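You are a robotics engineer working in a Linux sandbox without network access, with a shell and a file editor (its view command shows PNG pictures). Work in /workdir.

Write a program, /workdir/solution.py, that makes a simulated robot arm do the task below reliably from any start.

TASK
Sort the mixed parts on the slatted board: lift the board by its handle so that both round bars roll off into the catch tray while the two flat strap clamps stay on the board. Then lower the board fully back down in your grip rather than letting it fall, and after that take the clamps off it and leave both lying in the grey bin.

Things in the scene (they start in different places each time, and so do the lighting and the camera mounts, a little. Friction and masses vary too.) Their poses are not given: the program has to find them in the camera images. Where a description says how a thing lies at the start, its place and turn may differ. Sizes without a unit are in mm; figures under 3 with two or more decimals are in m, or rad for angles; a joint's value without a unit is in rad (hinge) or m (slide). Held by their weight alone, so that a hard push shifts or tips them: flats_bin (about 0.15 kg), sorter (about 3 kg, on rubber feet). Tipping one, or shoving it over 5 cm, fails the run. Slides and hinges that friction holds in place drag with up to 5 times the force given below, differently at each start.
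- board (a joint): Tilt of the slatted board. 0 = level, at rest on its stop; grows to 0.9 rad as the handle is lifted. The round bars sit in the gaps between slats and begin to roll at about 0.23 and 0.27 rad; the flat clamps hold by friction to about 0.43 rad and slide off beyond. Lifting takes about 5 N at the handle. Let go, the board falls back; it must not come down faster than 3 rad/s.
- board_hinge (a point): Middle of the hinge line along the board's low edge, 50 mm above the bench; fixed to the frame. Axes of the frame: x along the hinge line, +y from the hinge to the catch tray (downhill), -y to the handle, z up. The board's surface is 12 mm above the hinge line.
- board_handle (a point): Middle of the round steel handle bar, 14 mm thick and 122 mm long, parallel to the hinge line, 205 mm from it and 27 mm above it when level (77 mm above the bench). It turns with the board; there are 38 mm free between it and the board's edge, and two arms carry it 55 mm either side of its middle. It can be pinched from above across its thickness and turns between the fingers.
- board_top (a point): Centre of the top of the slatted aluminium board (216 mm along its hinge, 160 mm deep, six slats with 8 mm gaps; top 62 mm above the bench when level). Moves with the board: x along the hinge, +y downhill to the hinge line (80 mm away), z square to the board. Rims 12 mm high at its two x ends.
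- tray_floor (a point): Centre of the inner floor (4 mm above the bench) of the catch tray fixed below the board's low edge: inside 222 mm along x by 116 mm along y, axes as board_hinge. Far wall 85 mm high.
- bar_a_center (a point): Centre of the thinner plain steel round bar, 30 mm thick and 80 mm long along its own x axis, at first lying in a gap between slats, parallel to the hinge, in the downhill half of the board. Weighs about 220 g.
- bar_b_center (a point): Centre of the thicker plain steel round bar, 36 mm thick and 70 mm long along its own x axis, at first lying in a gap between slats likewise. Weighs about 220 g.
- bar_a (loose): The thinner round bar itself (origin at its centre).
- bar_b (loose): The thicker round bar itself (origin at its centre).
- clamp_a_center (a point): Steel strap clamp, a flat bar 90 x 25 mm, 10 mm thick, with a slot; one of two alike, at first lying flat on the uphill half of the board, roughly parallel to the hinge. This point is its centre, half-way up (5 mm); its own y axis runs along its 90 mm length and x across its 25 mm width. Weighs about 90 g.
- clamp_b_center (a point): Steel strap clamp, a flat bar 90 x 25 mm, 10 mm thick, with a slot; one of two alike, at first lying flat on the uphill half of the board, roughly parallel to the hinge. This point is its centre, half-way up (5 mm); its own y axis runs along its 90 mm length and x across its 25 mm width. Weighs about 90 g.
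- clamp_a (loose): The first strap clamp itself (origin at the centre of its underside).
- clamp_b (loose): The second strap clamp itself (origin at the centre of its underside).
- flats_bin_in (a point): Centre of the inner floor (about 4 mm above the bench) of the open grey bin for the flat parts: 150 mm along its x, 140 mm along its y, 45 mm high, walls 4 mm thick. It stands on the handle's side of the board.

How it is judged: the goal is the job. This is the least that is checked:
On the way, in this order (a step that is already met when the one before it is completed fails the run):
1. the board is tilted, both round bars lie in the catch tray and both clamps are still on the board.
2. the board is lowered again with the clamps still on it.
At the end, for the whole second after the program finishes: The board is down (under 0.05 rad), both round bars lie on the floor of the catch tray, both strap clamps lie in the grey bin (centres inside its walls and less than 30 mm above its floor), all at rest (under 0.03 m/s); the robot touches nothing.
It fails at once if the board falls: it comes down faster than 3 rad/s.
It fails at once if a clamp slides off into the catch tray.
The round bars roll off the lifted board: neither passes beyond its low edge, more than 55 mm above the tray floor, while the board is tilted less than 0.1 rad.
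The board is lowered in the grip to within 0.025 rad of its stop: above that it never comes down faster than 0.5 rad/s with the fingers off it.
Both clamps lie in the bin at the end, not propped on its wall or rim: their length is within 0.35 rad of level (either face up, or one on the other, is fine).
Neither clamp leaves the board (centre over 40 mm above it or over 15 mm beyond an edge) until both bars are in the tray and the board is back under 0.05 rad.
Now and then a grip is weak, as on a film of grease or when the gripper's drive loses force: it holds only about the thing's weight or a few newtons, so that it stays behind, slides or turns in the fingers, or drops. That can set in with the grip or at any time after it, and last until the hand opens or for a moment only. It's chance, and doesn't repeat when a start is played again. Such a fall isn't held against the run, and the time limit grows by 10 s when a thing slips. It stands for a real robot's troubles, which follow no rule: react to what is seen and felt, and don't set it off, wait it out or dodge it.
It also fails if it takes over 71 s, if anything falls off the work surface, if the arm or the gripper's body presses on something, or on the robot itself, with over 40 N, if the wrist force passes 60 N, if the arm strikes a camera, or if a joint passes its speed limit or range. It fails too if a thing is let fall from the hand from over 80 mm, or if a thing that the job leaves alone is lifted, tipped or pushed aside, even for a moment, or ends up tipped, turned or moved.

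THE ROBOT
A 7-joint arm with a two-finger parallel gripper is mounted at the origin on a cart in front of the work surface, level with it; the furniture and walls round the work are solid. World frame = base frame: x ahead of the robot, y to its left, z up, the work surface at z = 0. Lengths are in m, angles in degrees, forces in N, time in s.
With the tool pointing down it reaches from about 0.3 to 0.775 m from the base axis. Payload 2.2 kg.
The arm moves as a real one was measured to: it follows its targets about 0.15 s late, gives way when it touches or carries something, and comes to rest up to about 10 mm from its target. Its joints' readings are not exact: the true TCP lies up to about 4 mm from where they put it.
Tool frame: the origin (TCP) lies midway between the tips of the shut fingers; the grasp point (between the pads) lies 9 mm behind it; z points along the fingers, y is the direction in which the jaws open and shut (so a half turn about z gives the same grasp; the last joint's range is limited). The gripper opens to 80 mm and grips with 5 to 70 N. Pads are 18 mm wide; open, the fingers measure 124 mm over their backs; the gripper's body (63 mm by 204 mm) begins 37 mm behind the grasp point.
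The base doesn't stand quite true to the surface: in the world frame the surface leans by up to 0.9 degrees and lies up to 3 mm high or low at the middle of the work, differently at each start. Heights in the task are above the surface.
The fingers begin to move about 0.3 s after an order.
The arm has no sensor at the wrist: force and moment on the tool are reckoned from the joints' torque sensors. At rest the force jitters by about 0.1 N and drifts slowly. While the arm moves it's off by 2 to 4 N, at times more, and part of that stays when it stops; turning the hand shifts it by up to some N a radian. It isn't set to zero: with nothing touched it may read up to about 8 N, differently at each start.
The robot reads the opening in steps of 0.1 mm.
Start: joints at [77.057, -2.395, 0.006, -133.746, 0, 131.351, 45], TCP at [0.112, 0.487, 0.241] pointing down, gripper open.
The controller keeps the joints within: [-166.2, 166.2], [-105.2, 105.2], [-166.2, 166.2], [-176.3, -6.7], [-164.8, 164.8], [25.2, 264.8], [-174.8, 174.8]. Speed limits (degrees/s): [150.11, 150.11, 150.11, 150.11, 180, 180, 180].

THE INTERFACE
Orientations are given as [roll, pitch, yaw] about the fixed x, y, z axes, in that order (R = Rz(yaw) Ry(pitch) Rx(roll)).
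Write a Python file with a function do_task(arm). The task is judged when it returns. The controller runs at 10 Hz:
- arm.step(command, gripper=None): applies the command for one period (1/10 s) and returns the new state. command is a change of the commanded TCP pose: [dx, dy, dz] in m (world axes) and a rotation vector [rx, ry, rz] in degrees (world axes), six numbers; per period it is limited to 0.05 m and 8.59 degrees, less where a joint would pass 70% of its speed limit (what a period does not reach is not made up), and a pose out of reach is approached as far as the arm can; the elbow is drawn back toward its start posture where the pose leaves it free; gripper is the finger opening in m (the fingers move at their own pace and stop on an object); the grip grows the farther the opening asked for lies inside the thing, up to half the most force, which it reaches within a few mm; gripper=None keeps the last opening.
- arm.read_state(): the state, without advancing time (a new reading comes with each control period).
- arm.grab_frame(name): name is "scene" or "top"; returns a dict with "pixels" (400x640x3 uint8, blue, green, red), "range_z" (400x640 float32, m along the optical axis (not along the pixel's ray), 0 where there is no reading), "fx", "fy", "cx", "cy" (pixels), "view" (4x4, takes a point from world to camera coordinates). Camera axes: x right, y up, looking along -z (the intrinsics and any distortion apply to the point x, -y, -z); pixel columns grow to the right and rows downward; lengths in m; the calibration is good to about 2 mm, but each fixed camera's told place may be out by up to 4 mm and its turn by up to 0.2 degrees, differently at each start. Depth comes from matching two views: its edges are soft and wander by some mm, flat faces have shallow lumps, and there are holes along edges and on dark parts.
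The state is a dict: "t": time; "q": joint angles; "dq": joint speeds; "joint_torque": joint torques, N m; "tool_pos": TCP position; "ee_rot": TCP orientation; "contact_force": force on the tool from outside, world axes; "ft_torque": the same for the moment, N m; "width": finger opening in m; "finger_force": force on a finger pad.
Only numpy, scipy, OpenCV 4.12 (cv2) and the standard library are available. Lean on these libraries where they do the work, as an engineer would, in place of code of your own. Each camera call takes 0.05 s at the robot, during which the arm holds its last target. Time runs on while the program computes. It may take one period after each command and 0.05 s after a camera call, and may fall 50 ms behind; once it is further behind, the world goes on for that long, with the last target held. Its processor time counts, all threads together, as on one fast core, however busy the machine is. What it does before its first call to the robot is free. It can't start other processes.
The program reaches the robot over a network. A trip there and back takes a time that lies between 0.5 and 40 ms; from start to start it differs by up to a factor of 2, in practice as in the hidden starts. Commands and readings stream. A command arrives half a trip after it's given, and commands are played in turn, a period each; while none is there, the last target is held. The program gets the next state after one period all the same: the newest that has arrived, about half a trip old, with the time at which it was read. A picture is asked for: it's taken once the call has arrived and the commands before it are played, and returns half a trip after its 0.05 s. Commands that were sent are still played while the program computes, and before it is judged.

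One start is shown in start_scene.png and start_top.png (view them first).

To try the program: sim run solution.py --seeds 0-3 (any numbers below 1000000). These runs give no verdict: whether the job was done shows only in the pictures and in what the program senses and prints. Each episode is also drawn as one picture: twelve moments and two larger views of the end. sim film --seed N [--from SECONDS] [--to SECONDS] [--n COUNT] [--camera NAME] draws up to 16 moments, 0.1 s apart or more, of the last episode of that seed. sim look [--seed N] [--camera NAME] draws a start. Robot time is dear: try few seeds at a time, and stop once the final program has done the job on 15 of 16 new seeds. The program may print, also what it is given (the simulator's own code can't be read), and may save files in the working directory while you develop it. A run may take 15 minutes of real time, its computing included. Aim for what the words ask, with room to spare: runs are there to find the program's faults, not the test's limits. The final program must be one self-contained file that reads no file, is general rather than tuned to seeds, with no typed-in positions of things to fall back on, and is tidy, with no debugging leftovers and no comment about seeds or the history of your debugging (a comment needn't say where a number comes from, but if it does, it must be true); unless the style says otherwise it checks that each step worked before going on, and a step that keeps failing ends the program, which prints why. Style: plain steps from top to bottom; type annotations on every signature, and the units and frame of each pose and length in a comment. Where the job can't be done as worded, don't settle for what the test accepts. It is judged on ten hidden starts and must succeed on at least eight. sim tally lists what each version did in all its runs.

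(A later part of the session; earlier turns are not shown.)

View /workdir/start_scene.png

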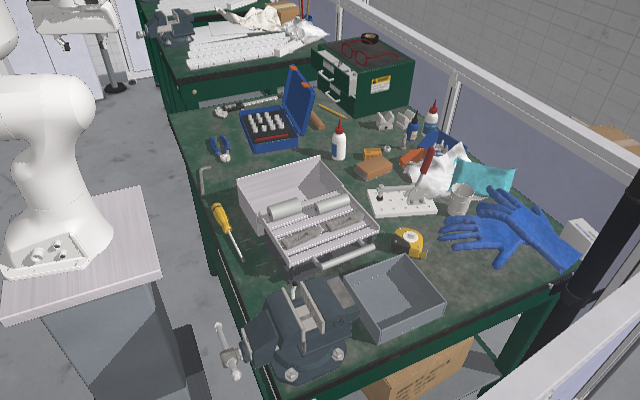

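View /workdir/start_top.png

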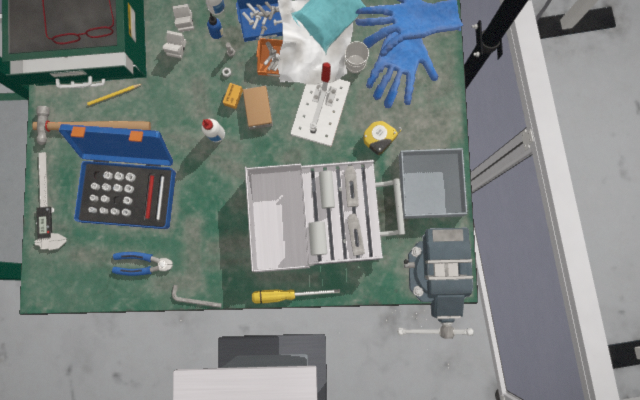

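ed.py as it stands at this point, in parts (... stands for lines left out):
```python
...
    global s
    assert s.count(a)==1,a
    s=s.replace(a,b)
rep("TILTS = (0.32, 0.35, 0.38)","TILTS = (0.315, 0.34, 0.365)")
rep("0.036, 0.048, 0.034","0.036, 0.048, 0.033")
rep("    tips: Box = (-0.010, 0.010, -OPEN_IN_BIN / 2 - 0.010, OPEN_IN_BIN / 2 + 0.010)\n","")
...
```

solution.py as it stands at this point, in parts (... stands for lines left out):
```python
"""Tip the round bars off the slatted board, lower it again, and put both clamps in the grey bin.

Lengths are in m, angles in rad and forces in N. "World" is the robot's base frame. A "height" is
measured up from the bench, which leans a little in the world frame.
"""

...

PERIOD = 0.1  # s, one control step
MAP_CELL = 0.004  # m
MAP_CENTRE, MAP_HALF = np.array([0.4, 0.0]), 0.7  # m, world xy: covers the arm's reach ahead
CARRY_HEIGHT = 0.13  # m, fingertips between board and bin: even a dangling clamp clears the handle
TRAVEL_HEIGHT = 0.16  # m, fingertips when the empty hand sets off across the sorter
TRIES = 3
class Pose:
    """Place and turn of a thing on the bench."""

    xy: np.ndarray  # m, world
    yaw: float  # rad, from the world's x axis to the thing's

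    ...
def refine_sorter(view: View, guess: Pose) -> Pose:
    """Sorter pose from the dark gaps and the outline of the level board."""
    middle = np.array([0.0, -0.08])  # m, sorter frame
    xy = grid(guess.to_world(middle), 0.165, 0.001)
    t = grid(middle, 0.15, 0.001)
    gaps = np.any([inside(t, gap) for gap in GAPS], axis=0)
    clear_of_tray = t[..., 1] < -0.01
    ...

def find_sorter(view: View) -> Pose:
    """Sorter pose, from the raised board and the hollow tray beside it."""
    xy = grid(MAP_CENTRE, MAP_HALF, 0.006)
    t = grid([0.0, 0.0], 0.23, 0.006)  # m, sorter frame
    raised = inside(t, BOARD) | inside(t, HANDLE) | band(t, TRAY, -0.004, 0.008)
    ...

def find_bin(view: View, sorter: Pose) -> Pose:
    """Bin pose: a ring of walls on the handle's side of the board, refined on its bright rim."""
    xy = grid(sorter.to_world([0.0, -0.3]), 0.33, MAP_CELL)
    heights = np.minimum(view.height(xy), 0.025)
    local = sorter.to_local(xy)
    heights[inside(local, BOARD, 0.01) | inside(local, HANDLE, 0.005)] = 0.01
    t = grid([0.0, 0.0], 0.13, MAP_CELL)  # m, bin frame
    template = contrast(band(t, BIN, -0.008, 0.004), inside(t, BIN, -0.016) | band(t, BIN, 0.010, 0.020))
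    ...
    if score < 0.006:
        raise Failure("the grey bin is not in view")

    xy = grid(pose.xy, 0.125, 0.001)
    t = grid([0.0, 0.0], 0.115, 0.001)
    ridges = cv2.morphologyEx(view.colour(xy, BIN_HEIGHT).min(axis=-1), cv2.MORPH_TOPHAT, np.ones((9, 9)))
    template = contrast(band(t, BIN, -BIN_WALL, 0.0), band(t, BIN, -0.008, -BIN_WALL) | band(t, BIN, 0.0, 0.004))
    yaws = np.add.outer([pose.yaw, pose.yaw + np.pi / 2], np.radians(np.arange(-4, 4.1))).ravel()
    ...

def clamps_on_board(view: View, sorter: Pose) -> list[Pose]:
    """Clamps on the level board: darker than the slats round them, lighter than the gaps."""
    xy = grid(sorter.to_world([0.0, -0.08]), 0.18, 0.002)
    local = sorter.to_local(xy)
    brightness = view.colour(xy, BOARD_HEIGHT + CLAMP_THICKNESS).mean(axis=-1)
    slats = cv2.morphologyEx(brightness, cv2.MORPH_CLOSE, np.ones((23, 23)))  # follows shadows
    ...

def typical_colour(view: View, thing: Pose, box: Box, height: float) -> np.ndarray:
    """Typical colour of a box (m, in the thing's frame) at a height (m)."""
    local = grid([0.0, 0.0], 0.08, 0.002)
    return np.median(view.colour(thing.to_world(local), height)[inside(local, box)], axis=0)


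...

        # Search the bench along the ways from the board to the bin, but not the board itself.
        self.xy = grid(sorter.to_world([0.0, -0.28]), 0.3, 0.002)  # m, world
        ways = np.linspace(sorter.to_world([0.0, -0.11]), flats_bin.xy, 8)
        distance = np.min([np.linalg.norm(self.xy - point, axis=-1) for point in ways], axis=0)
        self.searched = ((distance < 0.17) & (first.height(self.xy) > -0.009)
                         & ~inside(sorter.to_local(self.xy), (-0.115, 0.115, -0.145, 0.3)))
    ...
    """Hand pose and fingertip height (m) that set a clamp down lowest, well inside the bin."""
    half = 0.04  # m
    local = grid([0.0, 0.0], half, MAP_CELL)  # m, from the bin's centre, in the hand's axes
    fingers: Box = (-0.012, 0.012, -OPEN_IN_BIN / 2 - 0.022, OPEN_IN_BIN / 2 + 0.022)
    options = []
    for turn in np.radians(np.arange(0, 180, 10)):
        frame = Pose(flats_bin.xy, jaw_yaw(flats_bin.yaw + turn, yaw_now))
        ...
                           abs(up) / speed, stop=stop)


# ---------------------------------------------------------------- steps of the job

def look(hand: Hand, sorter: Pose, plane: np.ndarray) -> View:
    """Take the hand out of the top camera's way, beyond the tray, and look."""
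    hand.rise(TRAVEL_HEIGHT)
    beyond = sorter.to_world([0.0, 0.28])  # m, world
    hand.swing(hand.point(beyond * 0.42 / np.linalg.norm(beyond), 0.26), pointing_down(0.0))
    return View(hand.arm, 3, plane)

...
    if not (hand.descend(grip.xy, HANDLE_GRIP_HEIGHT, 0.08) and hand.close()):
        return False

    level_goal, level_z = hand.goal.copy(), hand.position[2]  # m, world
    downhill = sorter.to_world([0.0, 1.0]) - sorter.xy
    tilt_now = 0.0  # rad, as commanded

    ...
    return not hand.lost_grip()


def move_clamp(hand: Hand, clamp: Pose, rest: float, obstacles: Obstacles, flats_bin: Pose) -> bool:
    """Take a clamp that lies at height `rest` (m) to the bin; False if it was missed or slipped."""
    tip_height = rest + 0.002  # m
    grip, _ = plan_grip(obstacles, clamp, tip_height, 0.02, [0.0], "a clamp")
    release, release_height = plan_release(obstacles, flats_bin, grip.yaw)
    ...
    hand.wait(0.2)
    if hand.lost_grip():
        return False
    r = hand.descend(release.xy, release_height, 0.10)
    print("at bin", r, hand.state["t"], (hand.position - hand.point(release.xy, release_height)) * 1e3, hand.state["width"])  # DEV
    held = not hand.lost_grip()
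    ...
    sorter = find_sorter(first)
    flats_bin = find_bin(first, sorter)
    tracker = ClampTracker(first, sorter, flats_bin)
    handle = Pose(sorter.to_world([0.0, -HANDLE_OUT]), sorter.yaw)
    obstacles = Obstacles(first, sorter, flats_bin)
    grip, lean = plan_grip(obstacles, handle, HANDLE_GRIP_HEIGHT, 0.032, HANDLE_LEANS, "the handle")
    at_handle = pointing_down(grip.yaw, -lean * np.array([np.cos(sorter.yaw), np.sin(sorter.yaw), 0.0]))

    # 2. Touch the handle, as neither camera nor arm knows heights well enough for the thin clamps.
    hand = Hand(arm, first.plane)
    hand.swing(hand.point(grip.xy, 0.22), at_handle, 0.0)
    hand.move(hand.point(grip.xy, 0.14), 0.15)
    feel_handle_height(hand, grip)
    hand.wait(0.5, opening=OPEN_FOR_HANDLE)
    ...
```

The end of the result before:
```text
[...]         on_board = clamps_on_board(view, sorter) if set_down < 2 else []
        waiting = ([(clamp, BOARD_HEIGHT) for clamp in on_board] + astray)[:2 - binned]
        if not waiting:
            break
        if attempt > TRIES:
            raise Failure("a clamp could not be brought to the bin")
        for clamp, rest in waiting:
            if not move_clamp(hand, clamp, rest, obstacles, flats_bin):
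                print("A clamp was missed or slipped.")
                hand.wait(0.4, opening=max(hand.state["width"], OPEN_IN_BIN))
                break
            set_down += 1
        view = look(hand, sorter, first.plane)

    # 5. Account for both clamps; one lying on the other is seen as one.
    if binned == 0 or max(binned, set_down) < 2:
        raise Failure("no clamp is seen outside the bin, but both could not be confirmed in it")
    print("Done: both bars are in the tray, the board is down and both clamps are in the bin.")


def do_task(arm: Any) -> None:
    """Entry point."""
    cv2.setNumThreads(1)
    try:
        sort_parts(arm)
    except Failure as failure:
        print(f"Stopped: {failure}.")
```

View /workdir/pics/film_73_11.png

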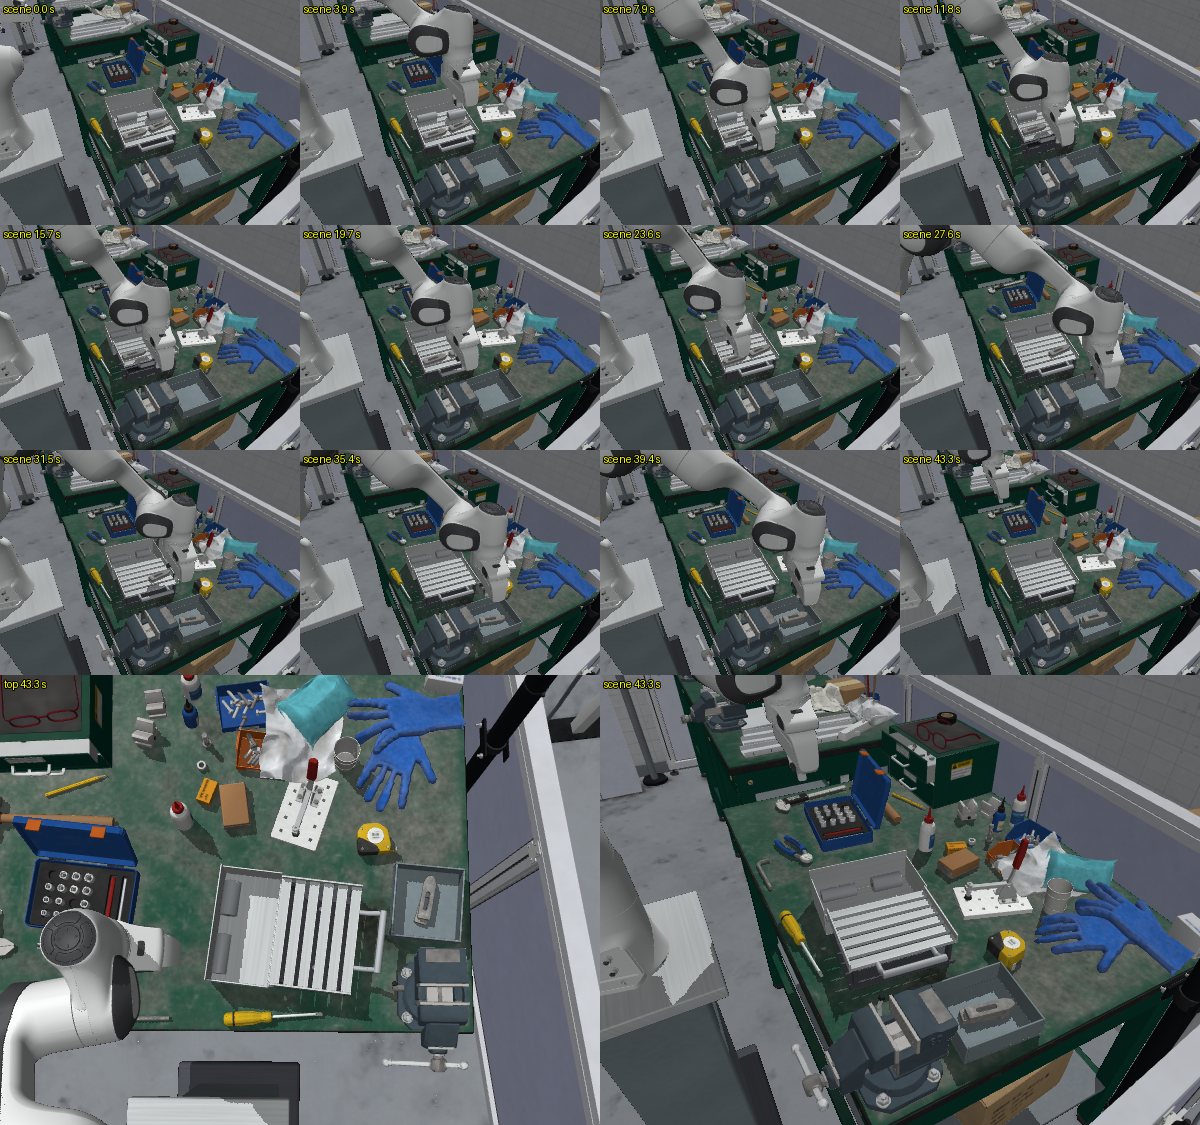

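```bash
cd /workdir; cat > ed8.py <<'E'
exec(open('ed.py').read().split('rep("TILTS')[0])
s=''.join(l for l in s.splitlines(True) if '# DEV' not in l)
rep("    r = hand.descend(release","    hand.descend(release")
rep('''# ---------------------------------------------------------------- steps of the job
''','''class HeldBoard:
    """The board while the hand grips its handle; made with the board level."""

    def __init__(self, hand: Hand, sorter: Pose) -> None:
        self.hand = hand
        self.level_goal, self.level_z = hand.goal.copy(), hand.position[2]  # m, world
        self.downhill = sorter.to_world([0.0, 1.0]) - sorter.xy  # unit vector, world xy
        self.commanded = 0.0  # rad; the loaded arm stays below it

    def on_arc(self, tilt: float) -> np.ndarray:
        """Where the fingertips belong (m, world) at a tilt (rad)."""
        along, up = handle_offset(tilt) - handle_offset(0.0)  # m
        return self.level_goal + np.append(along * self.downhill, up)

    def tilt(self) -> float:
        """The board's tilt (rad), going by how far the hand has risen."""
        up = self.hand.position[2] - self.level_z + HANDLE_UP  # m, handle above the hinge line
        return float(np.arcsin(up / np.hypot(HANDLE_OUT, HANDLE_UP)) - np.arctan2(HANDLE_UP, HANDLE_OUT))

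    def turn_by(self, angle: float, rate: float) -> bool:
        """Raise the commanded tilt by an angle (rad) at a mean rate (rad/s); False if the handle slips out."""
        first = self.commanded
        self.commanded += angle
        self.hand.follow(lambda s: self.on_arc(first + s * angle), abs(angle) / rate, stop=self.hand.lost_grip)
        self.hand.wait(0.3)
        return not self.hand.lost_grip()

    def lower(self) -> bool:
        """Lower to near the stop, then gently until the board rests on it; False if the handle slips out."""
        hand = self.hand
        if not self.turn_by(0.06 - self.commanded, 0.16):
            return False
        carrying = hand.state["contact_force"][2]  # N, world z
        # The handle may have crept in the pads, so the stop can also be felt before the hand is back down.
        pressed = False
        while self.tilt() > 0.0 and not pressed and not hand.lost_grip():
            if self.commanded < -0.15:
                raise Failure("the board does not come down to its stop")
            before = hand.position[2]  # m, world
            self.commanded -= 0.006
            hand.step(self.on_arc(self.commanded) - hand.goal)
            hand.goal = self.on_arc(self.commanded)
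            pressed = hand.state["contact_force"][2] > carrying + 7.0 and before - hand.position[2] < 0.0004
        hand.wait(0.2)
        return not hand.lost_grip()


# ---------------------------------------------------------------- steps of the job
''')
between("    level_goal, level_z = hand.goal.copy(), hand.position[2]  # m, world\n    downhill","def move_clamp",'''    board = HeldBoard(hand, sorter)

    # Lift no farther than the bars need; each stage also makes up for the arm's sag.
    if not board.turn_by(0.27, 0.16):
        return False
    for tilt in TILTS:
        if not board.turn_by(tilt - board.tilt(), 0.08):
            return False
        hand.wait(0.8)
        if bars_in_tray(View(hand.arm, 2, plane), sorter) == 2:
            break
    return board.lower()


''')
rep('''    """Take the hand out of the top camera's way, beyond the tray, and look."""''','''    """Take the hand out of the top camera's way, beyond the tray, and look; `plane` as from fit_bench."""''')
rep("""    beyond = sorter.to_world([0.0, 0.28])  # m, world
    hand.swing(hand.point(beyond * 0.42 / np.linalg.norm(beyond), 0.26), pointing_down(0.0))""","""    beyond = sorter.to_world([0.0, 0.28])  # m, world xy
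    aside = hand.point(beyond * 0.42 / np.linalg.norm(beyond), 0.26)  # m, world: drawn in towards the base
    hand.swing(aside, pointing_down(0.0))""")
rep("    hand.swing(hand.point(grip.xy, 0.22), at_handle, 0.0)\n    hand.move(hand.point(grip.xy, 0.14), 0.15)",
"    hand.swing(hand.point(grip.xy, 0.22), at_handle, opening=0.0)  # m, height: above the bench's clutter\n    hand.move(hand.point(grip.xy, 0.14), speed=0.15)  # m, height; m/s")
rep("    tip_height = rest + 0.002  # m","    tip_height = rest + 0.002  # m, height")
rep('''"""Tip the round bars off the slatted board, lower it again, and put both clamps in the grey bin.

Lengths are in m, angles in rad and forces in N.''','''"""Tip the round bars off the slatted board, lower it again, and put both clamps in the grey bin.

The steps are in sort_parts, at the end.
Lengths are in m, angles in rad and forces in N.''')
rep("""    xy = grid(guess.to_world(middle), 0.165, 0.001)
    t = grid(middle, 0.15, 0.001)""","""    xy = grid(guess.to_world(middle), 0.165, 0.001)  # m, world
    t = grid(middle, 0.15, 0.001)  # m, sorter frame""")
for a in ["    xy = grid(MAP_CENTRE, MAP_HALF, 0.006)","    xy = grid(sorter.to_world([0.0, -0.3]), 0.33, MAP_CELL)","    xy = grid(pose.xy, 0.125, 0.001)","    xy = grid(sorter.to_world([0.0, -0.08]), 0.18, 0.002)"]: rep(a+"\n",a+"  # m, world\n")
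rep("    t = grid([0.0, 0.0], 0.115, 0.001)\n","    t = grid([0.0, 0.0], 0.115, 0.001)  # m, bin frame\n")
rep("    local = grid([0.0, 0.0], 0.08, 0.002)\n","    local = grid([0.0, 0.0], 0.08, 0.002)  # m, the thing's frame\n")
s=s.replace("    local = sorter.to_local(xy)\n","    local = sorter.to_local(xy)  # m, sorter frame\n")
rep("OPEN_IN_BIN / 2 + 0.022)\n","OPEN_IN_BIN / 2 + 0.022)  # m, hand frame\n")
rep("    handle = Pose(sorter.to_world([0.0, -HANDLE_OUT]), sorter.yaw)\n","    handle = Pose(sorter.to_world([0.0, -HANDLE_OUT]), sorter.yaw)  # m and rad, world\n")
rep("        ways = np.linspace(sorter.to_world([0.0, -0.11]), flats_bin.xy, 8)\n","        ways = np.linspace(sorter.to_world([0.0, -0.11]), flats_bin.xy, 8)  # m, world\n")
rep("-0.11]), flats_bin.xy, 8)  # m, world\n        distance = np.min([np.linalg.norm(self.xy - point, axis=-1) for point in ways], axis=0)\n","-0.11]), flats_bin.xy, 8)  # m, world\n        distance = np.min([np.linalg.norm(self.xy - point, axis=-1) for point in ways], axis=0)  # m\n")
open('solution.py','w').write(s)
E
python3 ed8.py; sed -n '1,/^# -* moving/p' solution.py; awk 'length>120' solution.py; sim run solution.py --seeds 200-215
```

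```text
"""Tip the round bars off the slatted board, lower it again, and put both clamps in the grey bin.

The steps are in sort_parts, at the end.
Lengths are in m, angles in rad and forces in N. "World" is the robot's base frame. A "height" is
measured up from the bench, which leans a little in the world frame.
"""

from dataclasses import dataclass
from typing import Any, Callable, Iterable, Optional

import cv2
import numpy as np
from scipy import ndimage
from scipy.spatial.transform import Rotation

Box = tuple[float, float, float, float]  # x from, x to, y from, y to; m, in a thing's own frame
Check = Optional[Callable[[], bool]]

# Sorter frame (m): origin under the middle of the hinge line, x along it, +y towards the tray.
BOARD: Box = (-0.108, 0.108, -0.160, 0.0)
GAPS: list[Box] = [(-0.105, 0.105, -0.028 * k, -0.028 * k + 0.008) for k in range(1, 6)]
TRAY: Box = (-0.111, 0.111, 0.004, 0.120)
HANDLE: Box = (-0.061, 0.061, -0.212, -0.198)
HANDLE_OUT, HANDLE_UP = 0.205, 0.027  # m, handle's axis from the hinge line, board level
HINGE_HEIGHT, BOARD_HEIGHT, HANDLE_TOP = 0.050, 0.062, 0.084  # m, heights
HANDLE_DEPTH = 0.012  # m, from the fingertips to the gripped handle's axis: past the pads' middle
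HANDLE_GRIP_HEIGHT = HINGE_HEIGHT + HANDLE_UP - HANDLE_DEPTH  # m, fingertips
HANDLE_LEANS = (0.0, 0.17, 0.25)  # rad, the hand's lean towards the tray when something tall is near
TILTS = (0.315, 0.34, 0.365)  # rad; tried in turn, between the bars' rolling and the clamps' sliding

# Bin frame and clamp frame (m): origin at the centre, x along the longer side.
BIN: Box = (-0.075, 0.075, -0.070, 0.070)
BIN_HEIGHT, BIN_FLOOR, BIN_WALL = 0.045, 0.004, 0.004  # m
CLAMP: Box = (-0.045, 0.045, -0.0125, 0.0125)
SLOT: Box = (-0.020, 0.020, -0.005, 0.005)
CLAMP_WIDTH, CLAMP_THICKNESS = 0.025, 0.010  # m

# Hand frame (m): origin at the fingertips, y along the jaws' travel.
BODY: Box = (-0.032, 0.032, -0.102, 0.102)
BODY_ABOVE_TIPS = 0.046  # m
OPEN_FOR_HANDLE, OPEN_FOR_CLAMP, OPEN_IN_BIN = 0.036, 0.048, 0.033  # m, finger openings

PERIOD = 0.1  # s, one control step
MAP_CELL = 0.004  # m
MAP_CENTRE, MAP_HALF = np.array([0.4, 0.0]), 0.7  # m, world xy: covers the arm's reach ahead
CARRY_HEIGHT = 0.13  # m, fingertips between board and bin: even a dangling clamp clears the handle
TRAVEL_HEIGHT = 0.16  # m, fingertips when the empty hand sets off across the sorter
TRIES = 3


class Failure(Exception):
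    """A step that could not be done; the message says why."""


# ---------------------------------------------------------------- geometry

@dataclass
class Pose:
    """Place and turn of a thing on the bench."""

    xy: np.ndarray  # m, world
    yaw: float  # rad, from the world's x axis to the thing's

    def to_world(self, local: Any) -> np.ndarray:
        """Points (m) in the thing's frame -> world xy (m)."""
        c, s = np.cos(self.yaw), np.sin(self.yaw)
        return np.asarray(local) @ np.array([[c, s], [-s, c]]) + self.xy

    def to_local(self, world: np.ndarray) -> np.ndarray:
        """World xy (m) -> points (m) in the thing's frame."""
        c, s = np.cos(self.yaw), np.sin(self.yaw)
        return (world - self.xy) @ np.array([[c, -s], [s, c]])


def grid(centre: Any, half: float, cell: float) -> np.ndarray:
    """Square lattice of xy points (m, in the frame of `centre`), rows along x."""
    n = round(half / cell)
    return np.moveaxis(np.mgrid[-n:n + 1, -n:n + 1], 0, -1) * cell + centre


def inside(points: np.ndarray, box: Box, grow: float = 0.0) -> np.ndarray:
    """Which points (m, in the box's frame) lie in the box enlarged by `grow` (m)."""
    x, y = points[..., 0], points[..., 1]
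    return (x > box[0] - grow) & (x < box[1] + grow) & (y > box[2] - grow) & (y < box[3] + grow)


def band(points: np.ndarray, box: Box, inner: float, outer: float) -> np.ndarray:
    """Which points (m, in the box's frame) lie from `inner` to `outer` (m) outside its outline."""
    return inside(points, box, outer) & ~inside(points, box, inner)


def jaw_yaw(yaw: float, near: float) -> float:
    """Of the hand's equivalent turns, yaw + k pi, the one closest to `near` (rad, world)."""
    return near + (yaw - near + np.pi / 2) % np.pi - np.pi / 2


def pointing_down(yaw: float, lean: Any = (0, 0, 0)) -> Rotation:
    """Hand orientation (world): fingers down at a yaw (rad), then tipped by a rotation vector (rad)."""
    return Rotation.from_rotvec(lean) * Rotation.from_euler("xyz", [np.pi, 0, yaw])


def handle_offset(tilt: float) -> np.ndarray:
    """The handle's axis from the hinge line, as sorter y and up (m), at a board tilt (rad)."""
    c, s = np.cos(tilt), np.sin(tilt)
    return np.array([HANDLE_UP * s - HANDLE_OUT * c, HANDLE_OUT * s + HANDLE_UP * c])


# ---------------------------------------------------------------- seeing

def fit_bench(points: np.ndarray) -> np.ndarray:
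    """Bench plane z = a x + b y + c as (a, b, c), from points (m, world)."""
    points = points[(np.abs(points[:, 2]) < 0.03) & (points[:, 0] > 0.3)][::5]
    rows = np.c_[points[:, :2], np.ones(len(points))]
    plane = np.zeros(3)
    for tolerance in (0.015, 0.010, 0.006, 0.005, 0.004, 0.004):  # m
        near = np.abs(rows @ plane - points[:, 2]) < tolerance
        plane = np.linalg.lstsq(rows[near], points[near, 2], rcond=None)[0]
    return plane


def sample_map(heights: np.ndarray, xy: np.ndarray) -> np.ndarray:
    """Values of a height map (m) at a lattice of world xy (m)."""
    index = ((xy - MAP_CENTRE + MAP_HALF) / MAP_CELL).astype(np.float32)
    return cv2.remap(heights, index[..., 1], index[..., 0], cv2.INTER_LINEAR)


class View:
    """A few averaged frames of the top camera, with a height map of the bench."""

    def __init__(self, arm: Any, count: int, plane: Optional[np.ndarray] = None) -> None:
        frames = [arm.grab_frame("top") for _ in range(count)]
        self.camera = camera = frames[0]
        self.pixels = np.mean([f["pixels"] for f in frames], axis=0, dtype=np.float32)

        ranges = np.array([f["range_z"] for f in frames])  # m, along the optical axis
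        readings = (ranges > 0).sum(axis=0)
        v, u = np.nonzero(readings)
        z = ranges.sum(axis=0)[v, u] / readings[v, u]
        rays = np.c_[(u - camera["cx"]) / camera["fx"], (camera["cy"] - v) / camera["fy"], -np.ones(len(z))]
        points = (rays * z[:, None] - camera["view"][:3, 3]) @ camera["view"][:3, :3]  # m, world
        self.plane = fit_bench(points) if plane is None else plane

        size = 2 * round(MAP_HALF / MAP_CELL) + 1
        index = np.round((points[:, :2] - MAP_CENTRE + MAP_HALF) / MAP_CELL).astype(int)
        on_map = ((index >= 0) & (index < size)).all(axis=1)
        heights = np.full((size, size), -np.inf, np.float32)
        above = (points[:, 2] - self.bench_z(points[:, :2])).astype(np.float32)
        np.maximum.at(heights, tuple(index[on_map].T), above[on_map])
        nearest = ndimage.distance_transform_edt(np.isinf(heights), return_distances=False, return_indices=True)
        self.heights = np.maximum(heights[tuple(nearest)], -0.01)  # m, holes filled from beside them

    def bench_z(self, xy: np.ndarray) -> np.ndarray:
        """World z (m) of the bench at world xy (m)."""
        return xy @ self.plane[:2] + self.plane[2]

    def height(self, xy: np.ndarray) -> np.ndarray:
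        """Height (m) of what is seen at a lattice of world xy (m)."""
        return sample_map(self.heights, xy)

    def colour(self, xy: np.ndarray, height: float | np.ndarray) -> np.ndarray:
        """The picture, projected on a lattice of world xy (m) at one height or one for each (m)."""
        camera = self.camera
        p = np.dstack([xy, self.bench_z(xy) + height]) @ camera["view"][:3, :3].T + camera["view"][:3, 3]
        u = camera["cx"] - camera["fx"] * p[..., 0] / p[..., 2]
        v = camera["cy"] + camera["fy"] * p[..., 1] / p[..., 2]
        return cv2.remap(self.pixels, u.astype(np.float32), v.astype(np.float32), cv2.INTER_LINEAR)


def contrast(high: np.ndarray, low: np.ndarray) -> np.ndarray:
    """Template that scores the mean over one mask minus the mean over another."""
    return (high / high.sum() - low / low.sum()).astype(np.float32)


def best_match(image: np.ndarray, xy: np.ndarray, template: np.ndarray, yaws: Iterable[float]) -> tuple[float, Pose]:
    """Best score and pose of the template's centre in an image on the lattice xy (m, world)."""
    n = len(template) // 2
    found = []
    for yaw in yaws:
        turned = cv2.warpAffine(template, cv2.getRotationMatrix2D((n, n), np.degrees(yaw), 1), template.shape)
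        _, score, _, (j, i) = cv2.minMaxLoc(cv2.matchTemplate(image.astype(np.float32), turned, cv2.TM_CCORR))
        found.append((score, Pose(xy[i + n, j + n], float(yaw))))
    return max(found, key=lambda match: match[0])


def refine_sorter(view: View, guess: Pose) -> Pose:
    """Sorter pose from the dark gaps and the outline of the level board."""
    middle = np.array([0.0, -0.08])  # m, sorter frame
    xy = grid(guess.to_world(middle), 0.165, 0.001)  # m, world
    t = grid(middle, 0.15, 0.001)  # m, sorter frame
    gaps = np.any([inside(t, gap) for gap in GAPS], axis=0)
    clear_of_tray = t[..., 1] < -0.01
    template = contrast(inside(t, BOARD) & ~gaps, gaps) + contrast(
        band(t, BOARD, -0.005, 0.0) & clear_of_tray, band(t, BOARD, 0.002, 0.007) & clear_of_tray)
    brightness = view.colour(xy, BOARD_HEIGHT).min(axis=-1)
    _, pose = best_match(brightness, xy, template, guess.yaw + np.radians(np.arange(-6, 6.1, 0.5)))
    return Pose(pose.to_world(-middle), pose.yaw)


def find_sorter(view: View) -> Pose:
    """Sorter pose, from the raised board and the hollow tray beside it."""
    xy = grid(MAP_CENTRE, MAP_HALF, 0.006)  # m, world
    t = grid([0.0, 0.0], 0.23, 0.006)  # m, sorter frame
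    raised = inside(t, BOARD) | inside(t, HANDLE) | band(t, TRAY, -0.004, 0.008)
    low = inside(t, TRAY, -0.015) | band(t, BOARD, 0.006, 0.025) & (t[..., 1] < 0)
    heights = np.minimum(view.height(xy), BOARD_HEIGHT)
    score, pose = best_match(heights, xy, contrast(raised, low), np.radians(np.arange(-180, 180, 5)))
    if score < 0.03:
        raise Failure("the sorter is not in view")
    return refine_sorter(view, pose)


def find_bin(view: View, sorter: Pose) -> Pose:
    """Bin pose: a ring of walls on the handle's side of the board, refined on its bright rim."""
    xy = grid(sorter.to_world([0.0, -0.3]), 0.33, MAP_CELL)  # m, world
    heights = np.minimum(view.height(xy), 0.025)
    local = sorter.to_local(xy)  # m, sorter frame
    heights[inside(local, BOARD, 0.01) | inside(local, HANDLE, 0.005)] = 0.01
    t = grid([0.0, 0.0], 0.13, MAP_CELL)  # m, bin frame
    template = contrast(band(t, BIN, -0.008, 0.004), inside(t, BIN, -0.016) | band(t, BIN, 0.010, 0.020))
    score, pose = best_match(heights, xy, template, np.radians(np.arange(-90, 90, 3)))
    if score < 0.006:
        raise Failure("the grey bin is not in view")

    xy = grid(pose.xy, 0.125, 0.001)  # m, world
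    t = grid([0.0, 0.0], 0.115, 0.001)  # m, bin frame
    ridges = cv2.morphologyEx(view.colour(xy, BIN_HEIGHT).min(axis=-1), cv2.MORPH_TOPHAT, np.ones((9, 9)))
    template = contrast(band(t, BIN, -BIN_WALL, 0.0), band(t, BIN, -0.008, -BIN_WALL) | band(t, BIN, 0.0, 0.004))
    yaws = np.add.outer([pose.yaw, pose.yaw + np.pi / 2], np.radians(np.arange(-4, 4.1))).ravel()
    return best_match(np.minimum(ridges, 30), xy, template, yaws)[1]


def match_clamps(evidence: np.ndarray, xy: np.ndarray, least: float) -> list[Pose]:
    """Up to two clamp outlines in an evidence image (0..1) on a 2 mm lattice xy (m, world)."""
    t = grid([0.0, 0.0], 0.056, 0.002)  # m, clamp frame
    template = contrast(inside(t, CLAMP) & ~inside(t, SLOT), band(t, CLAMP, 0.001, 0.007) | inside(t, SLOT, -0.002))
    clamps = []
    for _ in range(2):
        score, pose = best_match(evidence, xy, template, np.radians(np.arange(-90, 90, 3)))
        if score < least:
            break
        clamps.append(pose)
        evidence = np.where(inside(pose.to_local(xy), CLAMP, 0.002), 0, evidence)
    return clamps


def clamps_on_board(view: View, sorter: Pose) -> list[Pose]:
    """Clamps on the level board: darker than the slats round them, lighter than the gaps."""
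    xy = grid(sorter.to_world([0.0, -0.08]), 0.18, 0.002)  # m, world
    local = sorter.to_local(xy)  # m, sorter frame
    brightness = view.colour(xy, BOARD_HEIGHT + CLAMP_THICKNESS).mean(axis=-1)
    slats = cv2.morphologyEx(brightness, cv2.MORPH_CLOSE, np.ones((23, 23)))  # follows shadows
    ratio = brightness / np.maximum(slats, 1)
    grey = (ratio > 0.6) & (ratio < 0.95) & inside(local, BOARD)
    heights = view.height(xy)
    raised = cv2.morphologyEx(heights, cv2.MORPH_CLOSE, np.ones((25, 25))) > BOARD_HEIGHT - 0.002  # bridges the slots
    round_bar = cv2.dilate(heights, np.ones((5, 5))) > 0.084
    return match_clamps((grey & raised & ~round_bar).astype(np.float32), xy, 0.3)


def typical_colour(view: View, thing: Pose, box: Box, height: float) -> np.ndarray:
    """Typical colour of a box (m, in the thing's frame) at a height (m)."""
    local = grid([0.0, 0.0], 0.08, 0.002)  # m, the thing's frame
    return np.median(view.colour(thing.to_world(local), height)[inside(local, box)], axis=0)


class ClampTracker:
    """Finds clamps off the board, as changes since the first view that have the clamps' colour."""

    def __init__(self, first: View, sorter: Pose, flats_bin: Pose) -> None:
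        clamps = clamps_on_board(first, sorter)
        if not clamps:
            raise Failure("no clamp is seen on the board")
        rail: Box = (-0.035, 0.035, 0.006, 0.011)  # m, clamp frame: beside the slot
        self.steel = typical_colour(first, clamps[0], rail, BOARD_HEIGHT + CLAMP_THICKNESS)
        self.floor = typical_colour(first, flats_bin, (-0.05, 0.05, -0.05, 0.05), BIN_FLOOR)
        self.first, self.sorter = first, sorter

        # Search the bench along the ways from the board to the bin, but not the board itself.
        self.xy = grid(sorter.to_world([0.0, -0.28]), 0.3, 0.002)  # m, world
        ways = np.linspace(sorter.to_world([0.0, -0.11]), flats_bin.xy, 8)  # m, world
        distance = np.min([np.linalg.norm(self.xy - point, axis=-1) for point in ways], axis=0)  # m
        self.searched = ((distance < 0.17) & (first.height(self.xy) > -0.009)
                         & ~inside(sorter.to_local(self.xy), (-0.115, 0.115, -0.145, 0.3)))

    def find(self, view: View) -> list[Pose]:
        """Clamps in the bin or dropped on the way to it, clearest first."""
        surface = np.maximum(cv2.medianBlur(view.height(self.xy), 5), CLAMP_THICKNESS)  # m, heights
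        now, before = view.colour(self.xy, surface), self.first.colour(self.xy, surface)
        now /= np.median(now / np.maximum(before, 1), axis=(0, 1))  # the exposure may have changed
        evidence = (self.searched & (np.abs(now - before).max(axis=-1) > 5)
                    & (np.abs(now - self.floor).max(axis=-1) > 5)
                    & (np.abs(now / self.steel - 1).max(axis=-1) < 0.2))
        return match_clamps(evidence.astype(np.float32), self.xy, 0.35)


def top_height(view: View, clamp: Pose, half_length: float) -> float:
    """Height (m) of the high part of a clamp within half_length (m) of its centre."""
    local = grid([0.0, 0.0], half_length, 0.002)  # m, clamp frame
    return float(np.percentile(view.height(clamp.to_world(local))[inside(local, CLAMP, -0.004)], 90))


def lies_in_bin(view: View, clamp: Pose, flats_bin: Pose) -> bool:
    """Whether a clamp is inside the bin and not propped on its rim."""
    return bool(inside(flats_bin.to_local(clamp.xy), BIN, -BIN_WALL)) and top_height(view, clamp, 0.045) < 0.036


def bars_in_tray(view: View, sorter: Pose) -> int:
    """How many round bars are seen on the tray's floor, by the length they cover along it."""
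    local = grid([0.0, 0.06], 0.11, 0.002)  # m, sorter frame
    heights = view.height(sorter.to_world(local))
    bar = (heights > 0.020) & (heights < 0.050) & inside(local, TRAY, -0.008)
    bar = cv2.morphologyEx(bar.astype(np.uint8), cv2.MORPH_OPEN, np.ones((15, 7)))
    length = bar.any(axis=1).sum() * 0.002  # m; the bars are 70 and 80 mm long
    return int(length > 0.04) + int(length > 0.11)


# ---------------------------------------------------------------- planning

class Obstacles:
    """Height map of what the hand must stay clear of, with the thin parts that depth misses."""

    def __init__(self, view: View, sorter: Pose, flats_bin: Pose) -> None:
        self.xy = grid(MAP_CENTRE, MAP_HALF, MAP_CELL)  # m, world
        self.heights = cv2.medianBlur(view.heights, 3)  # m
        in_bin = inside(flats_bin.to_local(self.xy), BIN, -0.001) & (self.heights < BIN_HEIGHT)
        self.heights[in_bin] = BIN_FLOOR
        self.raise_to(band(flats_bin.to_local(self.xy), BIN, -BIN_WALL, 0.001), BIN_HEIGHT)
        self.raise_to(inside(sorter.to_local(self.xy), HANDLE, 0.001), HANDLE_TOP)

    def add_binned(self, clamp: Pose) -> None:
        """Mark a clamp that lies on the bin's floor."""
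        self.raise_to(inside(clamp.to_local(self.xy), CLAMP), BIN_FLOOR + CLAMP_THICKNESS)

    def raise_to(self, cells: np.ndarray, height: float) -> None:
        """Mark map cells as at least this height (m)."""
        self.heights[cells] = np.maximum(self.heights[cells], height)

    def highest_under(self, frame: Pose, half: float, box: Box, margin: float) -> np.ndarray:
        """Greatest height (m) under a centred box plus margin (m), for each place of the hand.

        The places are grid([0, 0], half, MAP_CELL) in `frame`, with the hand turned like `frame`.
        """
        reach = np.ceil((np.array([box[1], box[3]]) + margin) / MAP_CELL - 0.5).astype(int)
        pad = int(reach.max())
        heights = sample_map(self.heights, frame.to_world(grid([0.0, 0.0], half + pad * MAP_CELL, MAP_CELL)))
        return cv2.dilate(heights, np.ones(2 * reach + 1))[pad:-pad, pad:-pad]


def plan_grip(obstacles: Obstacles, thing: Pose, tip_height: float, shift_limit: float,
              leans: Iterable[float], name: str) -> tuple[Pose, float]:
    """Hand pose across a bar that leaves the gripper's body room, and the hand's lean (rad).

    The fingertips go to tip_height (m), within shift_limit (m) of the bar's middle. A lean tips the
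    hand about the bar towards the thing's +y, which raises the body's other end.
    """
    local = grid([0.0, 0.0], 0.12, MAP_CELL)  # m, hand frame
    under_body = inside(local, BODY, 0.010)
    options = []
    for shift in np.arange(-shift_limit, shift_limit + 1e-6, MAP_CELL):
        heights = sample_map(obstacles.heights, thing.to_world(local + [shift, 0.0]))
        for lean in leans:
            underside = tip_height + BODY_ABOVE_TIPS / np.cos(lean) - local[..., 1] * np.tan(lean)  # m, heights
            room = (underside - heights)[under_body].min()  # m
            options.append((min(room, 0.008) - 0.05 * abs(shift) - 0.01 * lean, room, shift, lean))
    _, room, shift, lean = max(options)
    if room < 0.002:
        raise Failure(f"there is no room for the hand at {name}")
    aside = -HANDLE_DEPTH * np.sin(lean)  # m: keeps the bar on the leaning hand's axis
    return Pose(thing.to_world([shift, aside]), jaw_yaw(thing.yaw, 0.0)), lean


def plan_release(obstacles: Obstacles, flats_bin: Pose, yaw_now: float) -> tuple[Pose, float]:
    """Hand pose and fingertip height (m) that set a clamp down lowest, well inside the bin."""
    half = 0.04  # m
    local = grid([0.0, 0.0], half, MAP_CELL)  # m, from the bin's centre, in the hand's axes
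    fingers: Box = (-0.012, 0.012, -OPEN_IN_BIN / 2 - 0.022, OPEN_IN_BIN / 2 + 0.022)  # m, hand frame
    options = []
    for turn in np.radians(np.arange(0, 180, 10)):
        frame = Pose(flats_bin.xy, jaw_yaw(flats_bin.yaw + turn, yaw_now))
        under_clamp = obstacles.highest_under(frame, half, CLAMP, 0.007)  # m, heights
        lowest = np.max([
            under_clamp + 0.003,
            obstacles.highest_under(frame, half, fingers, 0.008) - 0.015,
            obstacles.highest_under(frame, half, BODY, 0.010) - BODY_ABOVE_TIPS + 0.005,
        ], axis=0)
        lowest[under_clamp > 0.03] = np.inf  # over a wall
        cost = lowest + 0.1 * np.linalg.norm(local, axis=-1) + 0.002 * abs(frame.yaw - yaw_now)
        best = np.unravel_index(cost.argmin(), cost.shape)
        options.append((cost[best], Pose(frame.to_world(local[best]), frame.yaw), float(lowest[best])))
    _, pose, height = min(options, key=lambda option: option[0])
    if height > 0.06:
        raise Failure("there is no room for the hand in the bin")
    return pose, height


# ---------------------------------------------------------------- moving
seed 200: ran (41.96 s, 0.58 s of it while the program computed)
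  peaks (forces smoothed over 0.04 s; joint_speed as a share of its limit): {'wrist_N': 10.05, 'joint_speed': 0.53}
  printed:
    Done: both bars are in the tray, the board is down and both clamps are in the bin.
seed 201: ran (43.38 s, 0.57 s of it while the program computed)
  peaks (forces smoothed over 0.04 s; joint_speed as a share of its limit): {'wrist_N': 9.62, 'joint_speed': 0.57}
  printed:
    Done: both bars are in the tray, the board is down and both clamps are in the bin.
seed 202: ran (48.68 s, 0.78 s of it while the program computed)
  peaks (forces smoothed over 0.04 s; joint_speed as a share of its limit): {'wrist_N': 9.65, 'joint_speed': 0.51}
  printed:
    A clamp was missed or slipped.
    Done: both bars are in the tray, the board is down and both clamps are in the bin.
seed 203: ran (44.18 s, 0.58 s of it while the program computed)
  peaks (forces smoothed over 0.04 s; joint_speed as a share of its limit): {'wrist_N': 10.15, 'joint_speed': 0.46}
  printed:
    Done: both bars are in the tray, the board is down and both clamps are in the bin.
seed 204: ran (49.5 s, 0.75 s of it while the program computed)
  peaks (forces smoothed over 0.04 s; joint_speed as a share of its limit): {'wrist_N': 10.23, 'joint_speed': 0.32}
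  printed:
    A clamp was missed or slipped.
    Done: both bars are in the tray, the board is down and both clamps are in the bin.
seed 205: ran (42.16 s, 0.58 s of it while the program computed)
  peaks (forces smoothed over 0.04 s; joint_speed as a share of its limit): {'wrist_N': 9.82, 'joint_speed': 0.54}
  printed:
    Done: both bars are in the tray, the board is down and both clamps are in the bin.
seed 206: ran (42.83 s, 0.56 s of it while the program computed)
  peaks (forces smoothed over 0.04 s; joint_speed as a share of its limit): {'wrist_N': 9.61, 'joint_speed': 0.48}
  printed:
    Done: both bars are in the tray, the board is down and both clamps are in the bin.
seed 207: ran (50.83 s, 0.8 s of it while the program computed)
  peaks (forces smoothed over 0.04 s; joint_speed as a share of its limit): {'wrist_N': 11.0, 'joint_speed': 0.57}
  printed:
    A clamp was missed or slipped.
    Done: both bars are in the tray, the board is down and both clamps are in the bin.
seed 208: ran (42.84 s, 0.54 s of it while the program computed)
  peaks (forces smoothed over 0.04 s; joint_speed as a share of its limit): {'wrist_N': 9.6, 'joint_speed': 0.47}
  printed:
    Done: both bars are in the tray, the board is down and both clamps are in the bin.
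seed 209: ran (50.27 s, 0.78 s of it while the program computed)
  peaks (forces smoothed over 0.04 s; joint_speed as a share of its limit): {'wrist_N': 10.0, 'joint_speed': 0.42}
  printed:
    A clamp was missed or slipped.
    Done: both bars are in the tray, the board is down and both clamps are in the bin.
seed 210: ran (43.78 s, 0.61 s of it while the program computed)
  peaks (forces smoothed over 0.04 s; joint_speed as a share of its limit): {'wrist_N': 11.29, 'joint_speed': 0.43}
  printed:
    Done: both bars are in the tray, the board is down and both clamps are in the bin.
seed 211: ran (42.44 s, 0.57 s of it while the program computed)
  peaks (forces smoothed over 0.04 s; joint_speed as a share of its limit): {'wrist_N': 11.01, 'joint_speed': 0.43}
  printed:
    Done: both bars are in the tray, the board is down and both clamps are in the bin.
seed 212: ran (43.18 s, 0.56 s of it while the program computed)
  peaks (forces smoothed over 0.04 s; joint_speed as a share of its limit): {'wrist_N': 9.64, 'joint_speed': 0.6}
  printed:
    Done: both bars are in the tray, the board is down and both clamps are in the bin.
seed 213: ran (42.47 s, 0.57 s of it while the program computed)
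  peaks (forces smoothed over 0.04 s; joint_speed as a share of its limit): {'wrist_N': 10.08, 'joint_speed': 0.49}
  printed:
    Done: both bars are in the tray, the board is down and both clamps are in the bin.
seed 214: ran (43.38 s, 0.57 s of it while the program computed)
  peaks (forces smoothed over 0.04 s; joint_speed as a share of its limit): {'wrist_N': 9.81, 'joint_speed': 0.53}
  printed:
    Done: both bars are in the tray, the board is down and both clamps are in the bin.
seed 215: ran (42.9 s, 0.59 s of it while the program computed)
  peaks (forces smoothed over 0.04 s; joint_speed as a share of its limit): {'wrist_N': 9.56, 'joint_speed': 0.51}
  printed:
    Done: both bars are in the tray, the board is down and both clamps are in the bin.
seed 200 drawn, picture: /workdir/pics/film_89_200.png
seed 201 drawn, picture: /workdir/pics/film_89_201.png
seed 202 drawn, picture: /workdir/pics/film_89_202.png
seed 203 drawn, picture: /workdir/pics/film_89_203.png
seed 204 drawn, picture: /workdir/pics/film_89_204.png
seed 205 drawn, picture: /workdir/pics/film_89_205.png
seed 206 drawn, picture: /workdir/pics/film_89_206.png
seed 207 drawn, picture: /workdir/pics/film_89_207.png
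seed 208 drawn, picture: /workdir/pics/film_89_208.png
seed 209 drawn, picture: /workdir/pics/film_89_209.png
seed 210 drawn, picture: /workdir/pics/film_89_210.png
seed 211 drawn, picture: /workdir/pics/film_89_211.png
seed 212 drawn, picture: /workdir/pics/film_89_212.png
seed 213 drawn, picture: /workdir/pics/film_89_213.png
seed 214 drawn, picture: /workdir/pics/film_89_214.png
seed 215 drawn, picture: /workdir/pics/film_89_215.png
16 run
```

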